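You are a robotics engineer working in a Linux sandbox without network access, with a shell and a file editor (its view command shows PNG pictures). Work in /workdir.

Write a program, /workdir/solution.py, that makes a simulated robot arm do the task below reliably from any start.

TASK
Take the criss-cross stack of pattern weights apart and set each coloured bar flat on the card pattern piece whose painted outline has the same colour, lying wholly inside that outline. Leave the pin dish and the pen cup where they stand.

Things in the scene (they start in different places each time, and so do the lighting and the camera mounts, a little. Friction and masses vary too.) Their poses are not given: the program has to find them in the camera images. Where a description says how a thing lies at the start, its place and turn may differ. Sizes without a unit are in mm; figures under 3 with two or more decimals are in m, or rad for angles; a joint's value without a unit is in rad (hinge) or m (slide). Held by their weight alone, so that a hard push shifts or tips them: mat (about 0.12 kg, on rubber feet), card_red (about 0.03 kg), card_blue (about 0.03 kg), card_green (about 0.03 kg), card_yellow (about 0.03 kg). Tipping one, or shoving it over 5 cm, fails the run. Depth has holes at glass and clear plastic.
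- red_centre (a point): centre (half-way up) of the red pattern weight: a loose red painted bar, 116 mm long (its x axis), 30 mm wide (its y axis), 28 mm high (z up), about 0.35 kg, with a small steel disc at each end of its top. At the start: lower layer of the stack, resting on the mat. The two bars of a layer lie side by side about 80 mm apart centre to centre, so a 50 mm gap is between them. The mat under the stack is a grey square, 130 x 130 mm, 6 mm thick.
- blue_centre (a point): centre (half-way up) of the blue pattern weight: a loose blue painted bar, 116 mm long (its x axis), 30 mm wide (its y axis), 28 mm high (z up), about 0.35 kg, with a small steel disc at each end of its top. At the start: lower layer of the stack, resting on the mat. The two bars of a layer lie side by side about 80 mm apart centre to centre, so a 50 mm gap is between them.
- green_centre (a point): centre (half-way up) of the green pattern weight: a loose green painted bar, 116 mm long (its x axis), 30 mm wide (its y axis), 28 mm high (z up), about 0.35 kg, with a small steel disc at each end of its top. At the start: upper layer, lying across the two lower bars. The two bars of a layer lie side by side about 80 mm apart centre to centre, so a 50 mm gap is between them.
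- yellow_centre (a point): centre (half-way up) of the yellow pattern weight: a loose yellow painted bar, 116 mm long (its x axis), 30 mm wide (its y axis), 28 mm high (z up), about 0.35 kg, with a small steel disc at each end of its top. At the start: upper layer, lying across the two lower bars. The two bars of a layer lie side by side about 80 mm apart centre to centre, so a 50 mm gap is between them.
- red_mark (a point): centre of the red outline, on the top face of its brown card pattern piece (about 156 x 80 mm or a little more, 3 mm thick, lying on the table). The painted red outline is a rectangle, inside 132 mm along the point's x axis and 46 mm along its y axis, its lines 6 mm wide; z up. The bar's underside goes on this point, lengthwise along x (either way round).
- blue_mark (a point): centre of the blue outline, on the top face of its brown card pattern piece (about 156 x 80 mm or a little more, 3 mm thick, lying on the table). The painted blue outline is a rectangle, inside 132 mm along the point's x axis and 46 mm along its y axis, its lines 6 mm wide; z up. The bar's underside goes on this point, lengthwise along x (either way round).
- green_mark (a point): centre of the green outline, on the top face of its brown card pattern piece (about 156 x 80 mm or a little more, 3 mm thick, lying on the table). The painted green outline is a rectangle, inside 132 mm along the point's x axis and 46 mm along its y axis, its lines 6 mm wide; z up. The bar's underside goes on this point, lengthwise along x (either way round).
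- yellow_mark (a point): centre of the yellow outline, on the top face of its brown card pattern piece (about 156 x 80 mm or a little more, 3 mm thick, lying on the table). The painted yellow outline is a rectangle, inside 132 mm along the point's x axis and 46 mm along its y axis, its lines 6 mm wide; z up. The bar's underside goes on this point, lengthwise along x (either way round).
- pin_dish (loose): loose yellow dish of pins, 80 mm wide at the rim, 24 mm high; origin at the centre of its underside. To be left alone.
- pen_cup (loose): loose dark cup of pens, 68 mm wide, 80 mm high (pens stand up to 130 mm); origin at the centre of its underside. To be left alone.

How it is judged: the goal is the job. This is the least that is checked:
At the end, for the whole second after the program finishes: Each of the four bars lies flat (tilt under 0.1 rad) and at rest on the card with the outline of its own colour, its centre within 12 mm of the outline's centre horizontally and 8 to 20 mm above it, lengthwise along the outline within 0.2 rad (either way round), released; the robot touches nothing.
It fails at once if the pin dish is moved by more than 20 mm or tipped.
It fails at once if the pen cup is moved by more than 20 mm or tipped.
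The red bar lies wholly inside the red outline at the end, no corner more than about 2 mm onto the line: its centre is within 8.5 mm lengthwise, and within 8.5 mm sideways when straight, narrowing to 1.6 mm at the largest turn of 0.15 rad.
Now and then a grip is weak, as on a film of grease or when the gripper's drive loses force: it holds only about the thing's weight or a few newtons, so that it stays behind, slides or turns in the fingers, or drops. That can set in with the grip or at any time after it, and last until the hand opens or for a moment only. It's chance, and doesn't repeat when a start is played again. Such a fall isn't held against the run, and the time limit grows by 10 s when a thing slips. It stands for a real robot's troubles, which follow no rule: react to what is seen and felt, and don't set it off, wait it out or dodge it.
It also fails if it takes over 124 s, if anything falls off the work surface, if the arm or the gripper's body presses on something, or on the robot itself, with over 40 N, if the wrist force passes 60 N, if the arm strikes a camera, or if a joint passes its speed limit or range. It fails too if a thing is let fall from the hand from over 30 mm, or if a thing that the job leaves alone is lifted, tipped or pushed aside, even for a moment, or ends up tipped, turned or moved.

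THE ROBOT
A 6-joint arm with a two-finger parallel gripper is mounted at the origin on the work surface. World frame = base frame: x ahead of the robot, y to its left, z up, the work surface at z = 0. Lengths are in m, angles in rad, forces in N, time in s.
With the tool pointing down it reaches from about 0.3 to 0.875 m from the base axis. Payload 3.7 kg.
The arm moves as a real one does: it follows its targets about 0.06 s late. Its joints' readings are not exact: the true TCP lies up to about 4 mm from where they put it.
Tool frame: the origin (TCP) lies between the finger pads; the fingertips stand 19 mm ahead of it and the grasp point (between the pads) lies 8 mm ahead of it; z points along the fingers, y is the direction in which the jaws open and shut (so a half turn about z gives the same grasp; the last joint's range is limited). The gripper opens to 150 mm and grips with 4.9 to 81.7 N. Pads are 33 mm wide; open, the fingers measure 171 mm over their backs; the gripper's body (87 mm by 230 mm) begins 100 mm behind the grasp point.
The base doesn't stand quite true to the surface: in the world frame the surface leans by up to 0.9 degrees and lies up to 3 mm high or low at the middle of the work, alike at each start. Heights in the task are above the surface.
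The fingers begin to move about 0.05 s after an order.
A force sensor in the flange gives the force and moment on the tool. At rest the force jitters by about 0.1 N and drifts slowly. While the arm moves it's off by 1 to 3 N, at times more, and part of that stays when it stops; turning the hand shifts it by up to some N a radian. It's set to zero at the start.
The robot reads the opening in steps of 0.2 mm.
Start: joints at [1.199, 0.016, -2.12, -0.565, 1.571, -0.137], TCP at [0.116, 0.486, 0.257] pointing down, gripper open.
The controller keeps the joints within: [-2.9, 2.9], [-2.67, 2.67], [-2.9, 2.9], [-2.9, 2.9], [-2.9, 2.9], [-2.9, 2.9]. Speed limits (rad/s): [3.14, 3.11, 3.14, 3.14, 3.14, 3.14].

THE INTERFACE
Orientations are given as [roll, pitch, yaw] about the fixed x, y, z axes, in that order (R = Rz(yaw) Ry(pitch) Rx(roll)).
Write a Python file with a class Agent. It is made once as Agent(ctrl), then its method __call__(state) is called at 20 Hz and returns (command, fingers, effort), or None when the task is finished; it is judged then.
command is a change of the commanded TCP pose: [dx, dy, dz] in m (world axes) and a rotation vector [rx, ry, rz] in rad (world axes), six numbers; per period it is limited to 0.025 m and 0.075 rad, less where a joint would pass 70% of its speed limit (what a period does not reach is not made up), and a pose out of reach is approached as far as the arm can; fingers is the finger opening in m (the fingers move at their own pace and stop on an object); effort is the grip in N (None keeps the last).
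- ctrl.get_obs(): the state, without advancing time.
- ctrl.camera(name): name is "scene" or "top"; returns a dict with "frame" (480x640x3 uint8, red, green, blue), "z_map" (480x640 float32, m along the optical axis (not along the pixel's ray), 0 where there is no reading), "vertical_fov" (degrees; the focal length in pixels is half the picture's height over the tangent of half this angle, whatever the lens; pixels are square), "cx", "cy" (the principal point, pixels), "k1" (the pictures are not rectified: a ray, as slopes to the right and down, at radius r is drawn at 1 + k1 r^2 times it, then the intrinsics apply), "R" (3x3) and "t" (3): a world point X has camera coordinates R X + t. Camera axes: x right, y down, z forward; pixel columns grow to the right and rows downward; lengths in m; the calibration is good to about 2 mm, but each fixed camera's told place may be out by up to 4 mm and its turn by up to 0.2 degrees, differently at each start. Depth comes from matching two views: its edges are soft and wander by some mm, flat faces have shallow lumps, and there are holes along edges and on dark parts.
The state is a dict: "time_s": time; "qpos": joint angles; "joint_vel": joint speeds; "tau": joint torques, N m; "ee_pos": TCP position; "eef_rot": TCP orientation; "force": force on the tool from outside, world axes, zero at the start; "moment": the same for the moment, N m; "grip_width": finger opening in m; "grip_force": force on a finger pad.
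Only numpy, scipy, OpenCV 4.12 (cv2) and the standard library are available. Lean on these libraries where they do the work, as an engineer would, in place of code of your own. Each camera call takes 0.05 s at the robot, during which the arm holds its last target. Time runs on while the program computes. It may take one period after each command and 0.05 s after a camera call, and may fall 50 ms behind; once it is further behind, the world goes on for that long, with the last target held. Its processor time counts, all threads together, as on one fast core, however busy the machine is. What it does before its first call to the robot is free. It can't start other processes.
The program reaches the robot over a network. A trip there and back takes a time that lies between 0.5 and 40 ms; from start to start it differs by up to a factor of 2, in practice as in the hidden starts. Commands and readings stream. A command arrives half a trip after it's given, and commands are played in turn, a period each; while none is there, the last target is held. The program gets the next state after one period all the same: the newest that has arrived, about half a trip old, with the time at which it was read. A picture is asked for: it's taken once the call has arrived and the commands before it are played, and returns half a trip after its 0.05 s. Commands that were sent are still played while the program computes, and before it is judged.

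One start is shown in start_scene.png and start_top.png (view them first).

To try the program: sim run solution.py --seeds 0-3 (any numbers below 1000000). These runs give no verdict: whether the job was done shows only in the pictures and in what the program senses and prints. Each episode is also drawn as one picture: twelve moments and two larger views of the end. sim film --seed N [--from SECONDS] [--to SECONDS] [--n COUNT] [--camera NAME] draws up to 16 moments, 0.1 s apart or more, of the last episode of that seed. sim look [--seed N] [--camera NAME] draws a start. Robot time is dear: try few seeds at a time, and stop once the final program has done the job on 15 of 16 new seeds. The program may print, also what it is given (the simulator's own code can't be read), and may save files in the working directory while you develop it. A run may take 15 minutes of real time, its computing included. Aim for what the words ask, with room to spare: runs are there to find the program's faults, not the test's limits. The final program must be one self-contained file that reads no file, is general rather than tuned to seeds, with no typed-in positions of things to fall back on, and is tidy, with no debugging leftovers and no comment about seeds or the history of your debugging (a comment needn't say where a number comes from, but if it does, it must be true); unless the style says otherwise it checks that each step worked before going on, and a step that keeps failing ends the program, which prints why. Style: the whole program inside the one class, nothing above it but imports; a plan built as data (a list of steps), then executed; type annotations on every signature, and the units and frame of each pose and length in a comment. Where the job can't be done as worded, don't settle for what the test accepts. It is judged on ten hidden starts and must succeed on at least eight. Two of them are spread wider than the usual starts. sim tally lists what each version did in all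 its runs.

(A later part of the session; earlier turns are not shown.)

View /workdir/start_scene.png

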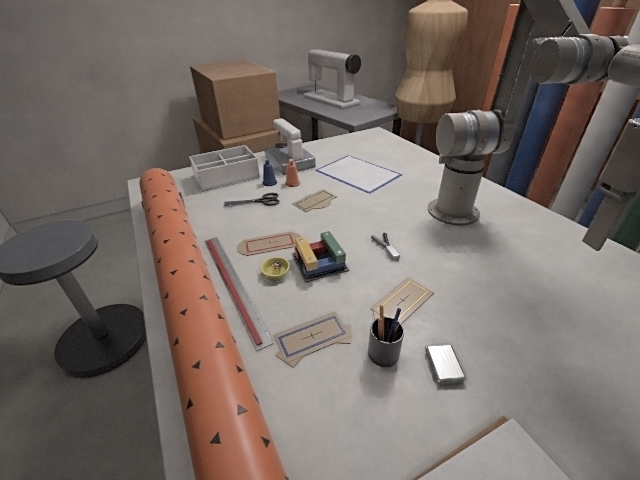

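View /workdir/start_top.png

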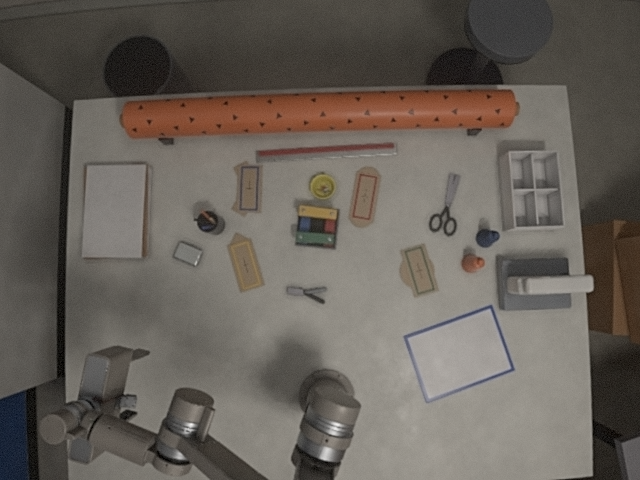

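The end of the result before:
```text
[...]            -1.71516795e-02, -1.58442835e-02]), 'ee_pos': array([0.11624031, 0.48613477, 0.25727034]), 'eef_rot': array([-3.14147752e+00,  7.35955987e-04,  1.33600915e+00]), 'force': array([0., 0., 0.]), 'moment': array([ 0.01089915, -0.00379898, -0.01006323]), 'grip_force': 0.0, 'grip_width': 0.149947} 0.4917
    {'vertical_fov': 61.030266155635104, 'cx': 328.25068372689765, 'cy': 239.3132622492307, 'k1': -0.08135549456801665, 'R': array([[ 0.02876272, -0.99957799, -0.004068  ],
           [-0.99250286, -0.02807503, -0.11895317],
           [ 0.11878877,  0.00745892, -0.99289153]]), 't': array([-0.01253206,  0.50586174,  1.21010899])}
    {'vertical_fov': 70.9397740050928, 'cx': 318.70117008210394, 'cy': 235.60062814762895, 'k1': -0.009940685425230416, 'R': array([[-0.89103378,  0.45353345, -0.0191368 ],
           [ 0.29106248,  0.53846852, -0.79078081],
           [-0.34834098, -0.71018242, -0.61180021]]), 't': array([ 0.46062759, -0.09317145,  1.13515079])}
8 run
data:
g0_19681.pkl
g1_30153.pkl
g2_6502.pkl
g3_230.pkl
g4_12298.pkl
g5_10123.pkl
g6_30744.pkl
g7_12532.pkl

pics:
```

```bash
cd /workdir; cat > view.py <<'E'
import pickle,glob,cv2,numpy as np
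def proj(c,X):
    P=X@c['R'].T+c['t']; s=P[...,:2]/P[...,2:]; f=240/np.tan(np.radians(c['vertical_fov'])/2)
    s=s*(1+c['k1']*(s**2).sum(-1,keepdims=True)); return (s*f+[c['cx'],c['cy']]).astype(np.float32)
if __name__=='__main__':
  ims=[];sc=[]
  for fn in sorted(glob.glob('data/g*.pkl')):
    d=pickle.load(open(fn,'rb'))
    im=np.mean([c['frame'] for c in d['top']],0).astype(np.uint8)
    ims.append(cv2.resize(im[110:350,150:500],None,fx=2,fy=2,interpolation=cv2.INTER_CUBIC))
    im=np.mean([c['frame'] for c in d['scene']],0).astype(np.uint8)
    sc.append(cv2.resize(im[160:400,150:500],None,fx=2,fy=2,interpolation=cv2.INTER_CUBIC))
  cv2.imwrite('pics/a.png',np.vstack([np.hstack(ims[i:i+2]) for i in range(0,8,2)])[...,::-1])
  cv2.imwrite('pics/b.png',np.vstack([np.hstack(sc[i:i+2]) for i in range(0,8,2)])[...,::-1])
E
python3 view.py
```

View /workdir/pics/a.png

View /workdir/pics/b.png

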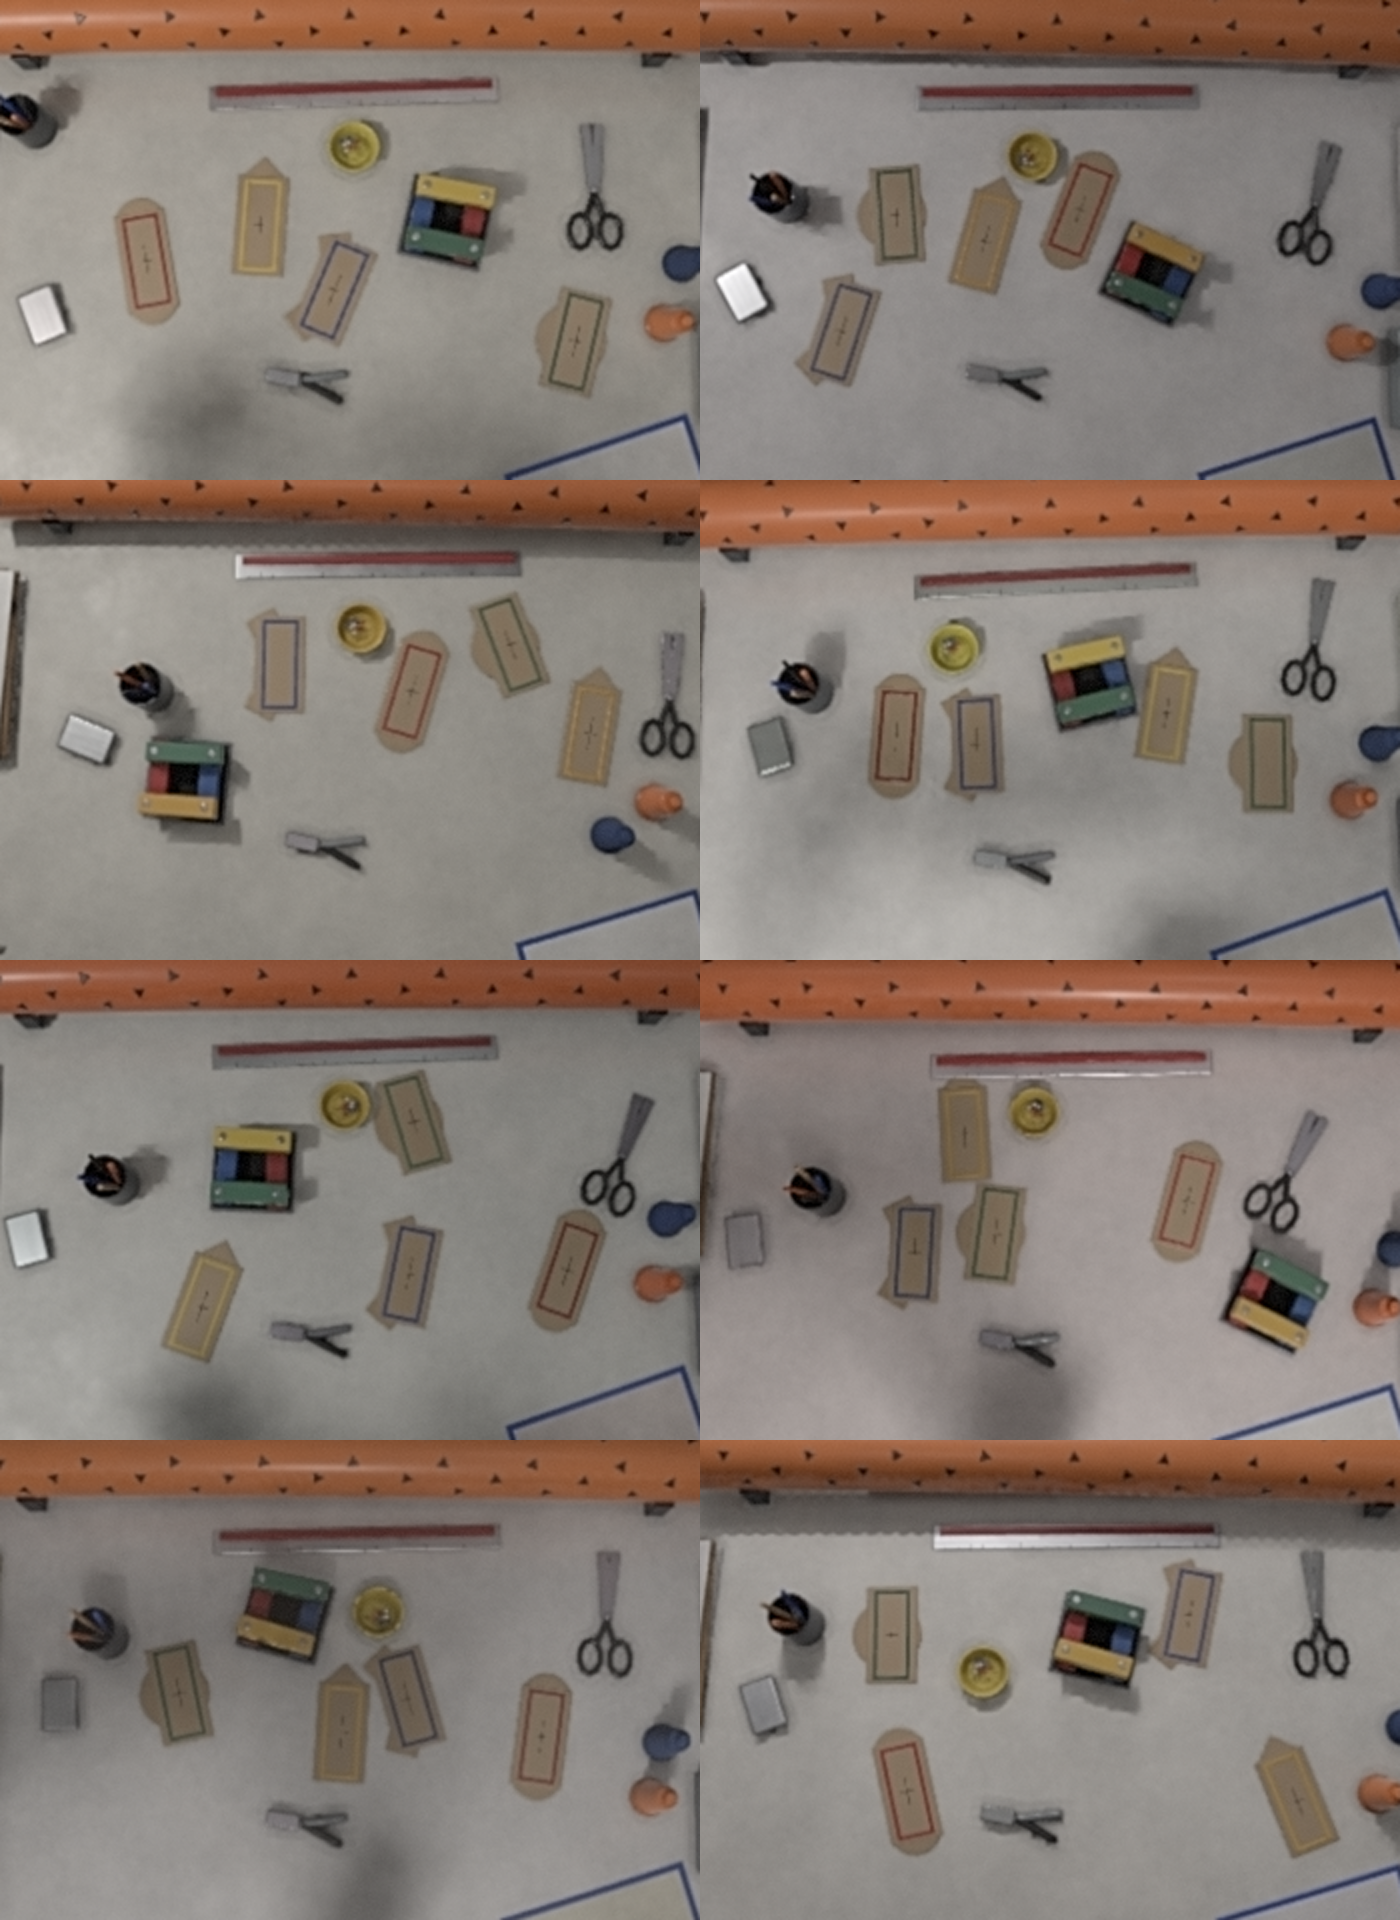

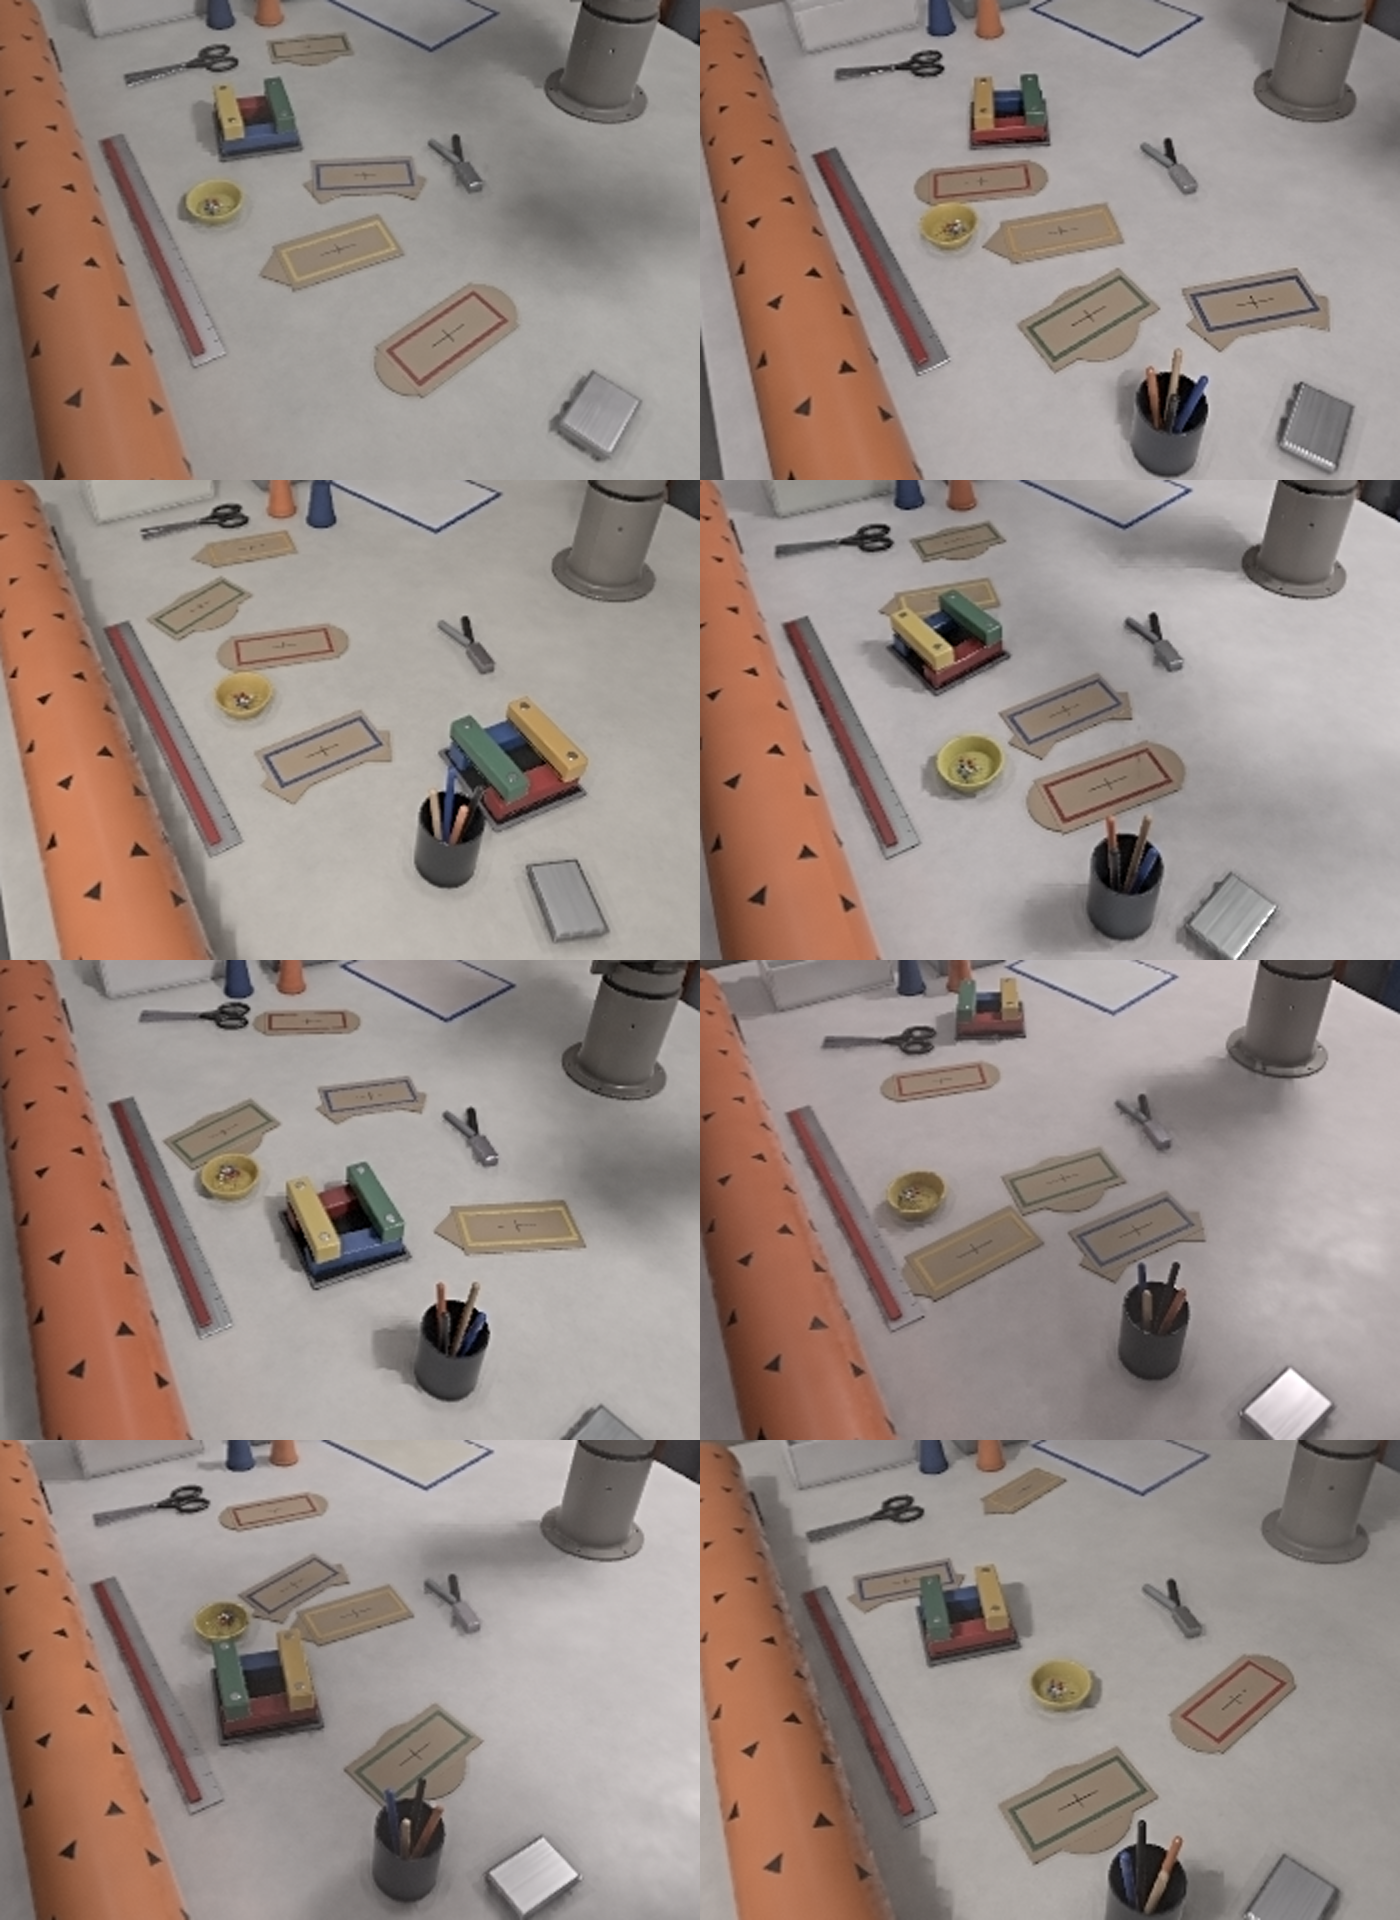

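```bash
cd /workdir; cat > v2.py <<'E'
from view import *
def rays(c):
    f=240/np.tan(np.radians(c['vertical_fov'])/2)
    u,v=np.meshgrid(np.arange(640),np.arange(480)); d=np.stack([(u-c['cx'])/f,(v-c['cy'])/f],-1); s=d.copy()
    for _ in range(8): s=d/(1+c['k1']*(s**2).sum(-1,keepdims=True))
    return np.dstack([s,np.ones((480,640))])
if __name__=='__main__':
  rows=[]
  for fn in sorted(glob.glob('data/g*.pkl')):
    d=pickle.load(open(fn,'rb')); row=[]
    for cam in('top','scene'):
        c=d[cam][0]; Z=np.array([k['z_map'] for k in d[cam]]); n=(Z>0).sum(0); z=Z.sum(0)/np.maximum(n,1)
        X=(rays(c)*z[...,None]-c['t'])@c['R']
        m=(n==4)&(X[...,0]>.25)&(X[...,0]<.75)&(abs(X[...,1])<.45)&(abs(X[...,2])<.02)
        P=X[m];A=np.c_[P[:,:2]-[.5,0],np.ones(len(P))];w=np.ones(len(P),bool)
        for _ in range(5):
            p=np.linalg.lstsq(A[w],P[w,2],rcond=None)[0]; r=P[:,2]-A@p; w=abs(r)<2*r[w].std()+.0005
        print(fn,cam,p.round(4),r[w].std().round(4),'temporal',Z[:,m].std(0).mean().round(4),'rgbnoise',np.std([k['frame'] for k in d[cam]],0).mean().round(2), (-c['t']@c['R']).round(3))
        h=X[...,2]-(X[...,0]-.5)*p[0]-X[...,1]*p[1]-p[2]
        im=cv2.applyColorMap(np.clip((h+.01)/.09*255,0,255).astype(np.uint8),cv2.COLORMAP_TURBO); im[n==0]=0
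        row.append(cv2.resize(im[110:350,150:500] if cam=='top' else im[160:400,150:500],None,fx=2,fy=2,interpolation=0))
    rows.append(np.hstack(row))
  cv2.imwrite('pics/a.png',np.vstack(rows[:3]))
E
python3 v2.py
```

View /workdir/pics/a.png

```text
data/g0_19681.pkl top [-0.0041 -0.0077  0.0028] 0.0018 temporal 0.0021 rgbnoise 1.92 [ 0.376 -0.009  1.255]
data/g0_19681.pkl scene [-0.0093 -0.0073  0.0046] 0.0013 temporal 0.0015 rgbnoise 1.3 [0.838 0.667 0.667]
data/g1_30153.pkl top [-0.0014 -0.0081  0.0077] 0.0018 temporal 0.0022 rgbnoise 2.26 [0.371 0.019 1.281]
data/g1_30153.pkl scene [-0.0052 -0.0059 -0.0022] 0.0014 temporal 0.0016 rgbnoise 1.23 [0.858 0.671 0.655]
data/g2_6502.pkl top [-0.0038 -0.0114  0.0016] 0.0018 temporal 0.0022 rgbnoise 2.05 [0.384 0.002 1.282]
data/g2_6502.pkl scene [-0.0037 -0.0114 -0.0004] 0.0012 temporal 0.0016 rgbnoise 1.22 [0.857 0.655 0.656]
data/g3_230.pkl top [-0.0056 -0.0055 -0.0025] 0.0018 temporal 0.0022 rgbnoise 1.91 [3.610e-01 1.000e-03 1.278e+00]
data/g3_230.pkl scene [-0.0049 -0.0078  0.0003] 0.0012 temporal 0.0015 rgbnoise 1.24 [0.84  0.644 0.631]
data/g4_12298.pkl top [-0.0051 -0.0082  0.0009] 0.0018 temporal 0.0022 rgbnoise 2.22 [0.37  0.014 1.269]
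data/g4_12298.pkl scene [-0.0073 -0.011   0.0011] 0.0012 temporal 0.0015 rgbnoise 1.33 [0.844 0.653 0.654]
data/g5_10123.pkl top [-0.0051 -0.0094  0.0019] 0.0018 temporal 0.0022 rgbnoise 2.01 [ 0.362 -0.012  1.282]
data/g5_10123.pkl scene [-0.0073 -0.0093  0.0036] 0.0013 temporal 0.0016 rgbnoise 1.33 [0.855 0.681 0.654]
data/g6_30744.pkl top [-0.0043 -0.012   0.0022] 0.0018 temporal 0.0022 rgbnoise 2.11 [ 0.398 -0.013  1.27 ]
data/g6_30744.pkl scene [-0.0034 -0.0097  0.004 ] 0.0013 temporal 0.0015 rgbnoise 1.31 [0.84  0.659 0.66 ]
data/g7_12532.pkl top [-0.0016 -0.01    0.0058] 0.0018 temporal 0.0022 rgbnoise 1.94 [ 0.359 -0.007  1.262]
data/g7_12532.pkl scene [-0.0065 -0.0089 -0.0013] 0.0014 temporal 0.0015 rgbnoise 1.26 [0.833 0.647 0.63 ]
```

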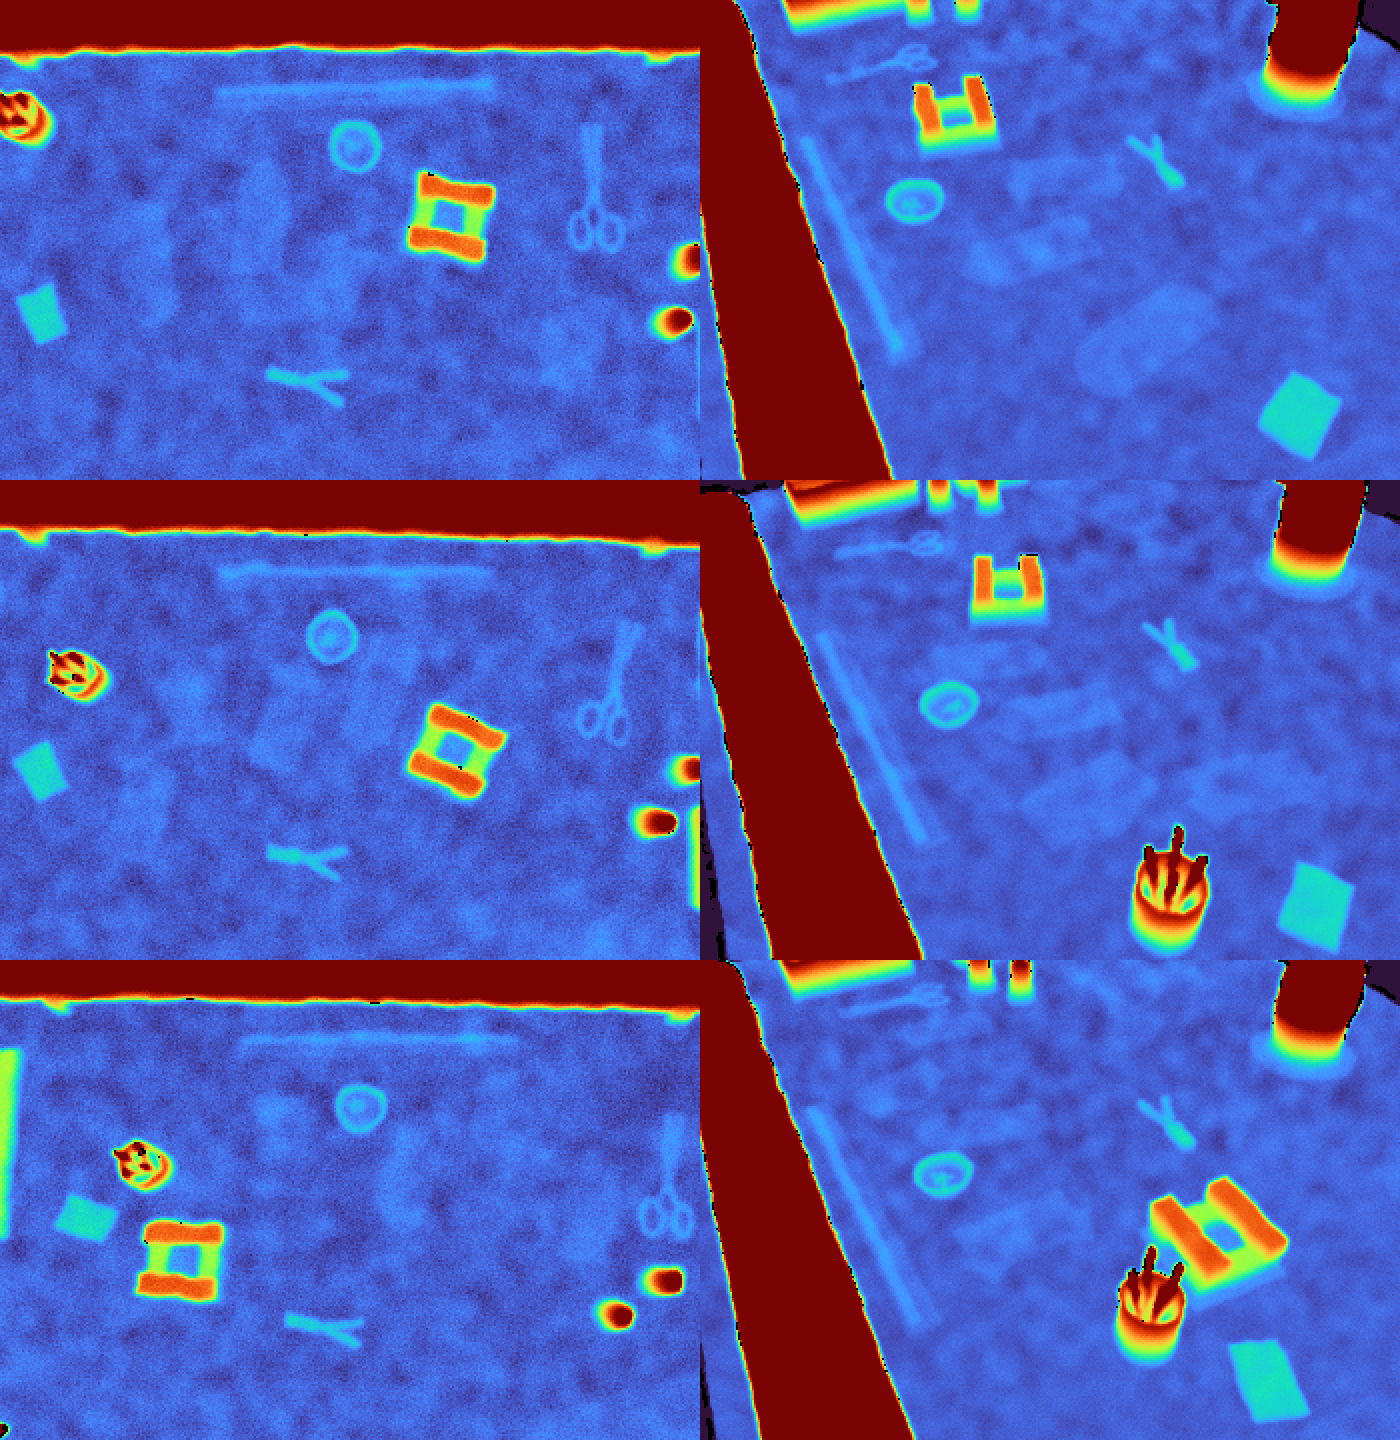

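```bash
cd /workdir; cat > v3.py <<'E'
from v2 import *
from scipy import ndimage as ndi
rows=[];r2=[]
for fn in sorted(glob.glob('data/g*.pkl')):
    d=pickle.load(open(fn,'rb')); c=d['top'][0]
    Z=np.array([k['z_map'] for k in d['top']]); n=(Z>0).sum(0); z=Z.sum(0)/np.maximum(n,1)
    X=(rays(c)*z[...,None]-c['t'])@c['R']
    m=(n==4)&(X[...,0]>.25)&(X[...,0]<.75)&(abs(X[...,1])<.45)&(abs(X[...,2])<.02)
    P=X[m];A=np.c_[P[:,:2]-[.5,0],np.ones(len(P))];w=np.ones(len(P),bool)
    for _ in range(5):
        p=np.linalg.lstsq(A[w],P[w,2],rcond=None)[0]; r=P[:,2]-A@p; w=abs(r)<2*r[w].std()+.0005
    h=X[...,2]-(X[...,0]-.5)*p[0]-X[...,1]*p[1]-p[2]; h[n==0]=0
    im=np.mean([k['frame'] for k in d['top']],0); im=(im/np.median(im[m],0)).astype(np.float32)
    hsv=cv2.cvtColor(im,cv2.COLOR_RGB2HSV)
    lab,k=ndi.label((h>.015)&(X[...,0]>.25)&(X[...,0]<.8)&(abs(X[...,1])<.6))
    print(fn)
    for i in range(1,k+1):
        q=lab==i
        if q.sum()>30: print('   ',X[q][:,:2].mean(0).round(3),np.ptp(X[q][:,:2],axis=0).round(3),h[q].max().round(3))
    q=(h>.025)&(h<.07)&(X[...,0]>.35)&(X[...,0]<.72)&(abs(X[...,1])<.38)&(hsv[...,1]>.2)
    for nm,lo,hi in(('r',-25,15),('y',25,70),('g',100,180),('b',190,250)):
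        H=(hsv[...,0]+30)%360-30; s=q&(H>lo)&(H<hi); print('  ',nm,np.median(H[s]).round(),np.median(hsv[s][:,1:],0).round(2),end='')
    print()
    ch=im/im.mean(2,keepdims=True)
    rows.append(cv2.resize(np.clip((ch-1)*250+128,0,255).astype(np.uint8)[130:330,150:500],None,fx=2,fy=2,interpolation=0))
    if len(r2)<4:
        s=(h>.05)&(h<.07)&(hsv[...,0]>100)&(hsv[...,0]<180)&(hsv[...,1]>.25)&m.__or__(True)&(X[...,0]<.72); v,u=np.median(np.argwhere(s),0).astype(int)
        r2.append(cv2.resize(np.clip(im*200,0,255).astype(np.uint8)[v-44:v+44,u-44:u+44],(700,700),interpolation=0))
cv2.imwrite('pics/a.png',np.vstack([np.hstack(rows[i:i+2]) for i in range(0,8,2)])[...,::-1])
cv2.imwrite('pics/b.png',np.vstack([np.hstack(r2[i:i+2]) for i in range(0,4,2)])[...,::-1])
E
python3 v3.py
```

View /workdir/pics/a.png

View /workdir/pics/b.png

```text
data/g0_19681.pkl
    [0.646 0.549] [0.331 0.147] 0.106
    [ 0.591 -0.566] [0.285 0.093] 0.096
    [ 0.718 -0.008] [0.023 0.05 ] 0.02
    [ 0.571 -0.162] [0.147 0.141] 0.066
    [0.43  0.461] [0.077 0.058] 0.021
    [ 0.411 -0.492] [0.052 0.07 ] 0.099
    [ 0.334 -0.568] [0.165 0.056] 0.171
   r -1.0 [0.49 0.7 ]   y 46.0 [0.41 1.07]   g 155.0 [0.25 0.63]   b 221.0 [0.45 0.66]
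data/g1_30153.pkl
    [0.602 0.579] [0.308 0.041] 0.039
    [ 0.623 -0.581] [0.26  0.028] 0.085
    [0.601 0.408] [0.083 0.101] 0.105
    [ 0.494 -0.17 ] [0.15  0.156] 0.068
    [0.455 0.467] [0.081 0.071] 0.023
    [ 0.472 -0.534] [0.051 0.074] 0.098
    [ 0.337 -0.567] [0.169 0.057] 0.172
    [ 0.39  -0.474] [0.05  0.077] 0.1
    [0.334 0.083] [0.018 0.043] 0.019
   r 1.0 [0.58 0.67]   y 38.0 [0.46 0.9 ]   g 148.0 [0.26 0.51]   b 221.0 [0.46 0.46]
data/g2_6502.pkl
    [0.601 0.577] [0.31  0.044] 0.041
    [ 0.618 -0.584] [0.247 0.024] 0.086
    [0.564 0.337] [0.084 0.104] 0.104
    [0.482 0.433] [0.066 0.09 ] 0.022
    [0.42  0.271] [0.13  0.139] 0.066
    [ 0.405 -0.461] [0.047 0.07 ] 0.097
    [ 0.333 -0.571] [0.164 0.05 ] 0.17
    [ 0.353 -0.387] [0.05  0.064] 0.1
   r 0.0 [0.49 0.65]   y 37.0 [0.4  1.06]   g 156.0 [0.23 0.73]   b 222.0 [0.42 0.6 ]
data/g3_230.pkl
    [ 0.588 -0.562] [0.279 0.101] 0.099
    [0.592 0.583] [0.31  0.033] 0.04
    [0.689 0.145] [0.021 0.048] 0.021
    [ 0.597 -0.063] [0.143 0.14 ] 0.066
    [0.599 0.383] [0.087 0.102] 0.105
    [0.509 0.442] [0.076 0.059] 0.025
    [ 0.406 -0.463] [0.051 0.075] 0.1
    [ 0.33  -0.565] [0.162 0.06 ] 0.171
    [0.324 0.094] [0.019 0.04 ] 0.021
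   r 2.0 [0.48 0.61]   y 47.0 [0.42 1.11]   g 146.0 [0.24 0.66]   b 220.0 [0.42 0.63]
data/g4_12298.pkl
    [ 0.617 -0.581] [0.256 0.027] 0.084
    [0.598 0.578] [0.305 0.041] 0.039
    [ 0.7   -0.022] [0.042 0.047] 0.019
    [0.58  0.143] [0.134 0.128] 0.066
    [0.564 0.36 ] [0.088 0.098] 0.101
    [ 0.495 -0.505] [0.054 0.07 ] 0.096
    [0.477 0.492] [0.075 0.065] 0.021
    [ 0.395 -0.478] [0.047 0.076] 0.097
    [ 0.329 -0.567] [0.158 0.056] 0.173
    [0.326 0.091] [0.025 0.043] 0.02
   r 3.0 [0.48 0.54]   y 46.0 [0.43 1.03]   g 152.0 [0.27 0.65]   b 222.0 [0.46 0.63]
data/g5_10123.pkl
    [0.598 0.576] [0.302 0.046] 0.04
    [ 0.579 -0.571] [0.298 0.085] 0.098
    [0.711 0.014] [0.027 0.039] 0.021
    [0.551 0.374] [0.081 0.105] 0.103
    [0.478 0.491] [0.077 0.059] 0.023
    [ 0.393 -0.341] [0.154 0.157] 0.067
    [ 0.336 -0.555] [0.158 0.127] 0.17
   r 2.0 [0.47 0.71]   y 43.0 [0.41 1.08]   g 150.0 [0.26 0.71]   b 219.0 [0.44 0.39]
data/g6_30744.pkl
    [0.595 0.578] [0.309 0.041] 0.041
    [ 0.62  -0.583] [0.257 0.024] 0.085
    [0.647 0.09 ] [0.149 0.149] 0.066
    [ 0.664 -0.08 ] [0.06  0.032] 0.021
    [0.611 0.373] [0.086 0.095] 0.108
    [0.506 0.44 ] [0.079 0.047] 0.023
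    [ 0.455 -0.495] [0.053 0.067] 0.097
    [ 0.332 -0.57 ] [0.163 0.051] 0.171
    [ 0.37  -0.476] [0.049 0.069] 0.1
    [0.327 0.086] [0.018 0.046] 0.02
   r 4.0 [0.39 0.55]   y 40.0 [0.38 0.88]   g 144.0 [0.21 0.57]   b 224.0 [0.28 0.5 ]
data/g7_12532.pkl
    [0.594 0.576] [0.308 0.046] 0.04
    [ 0.585 -0.57 ] [0.298 0.085] 0.1
    [0.618 0.41 ] [0.092 0.106] 0.106
    [ 0.604 -0.059] [0.143 0.141] 0.066
    [0.56  0.141] [0.066 0.043] 0.02
    [0.485 0.457] [0.079 0.067] 0.022
    [ 0.331 -0.569] [0.165 0.055] 0.172
    [ 0.375 -0.488] [0.052 0.072] 0.098
    [0.329 0.087] [0.017 0.046] 0.021
   r -0.0 [0.48 0.68]   y 41.0 [0.41 1.  ]   g 155.0 [0.22 0.62]   b 221.0 [0.44 0.53]
/workdir/v3.py:24: RuntimeWarning: invalid value encountered in divide
  ch=im/im.mean(2,keepdims=True)
/workdir/v3.py:25: RuntimeWarning: invalid value encountered in cast
  rows.append(cv2.resize(np.clip((ch-1)*250+128,0,255).astype(np.uint8)[130:330,150:500],None,fx=2,fy=2,interpolation=0))
```

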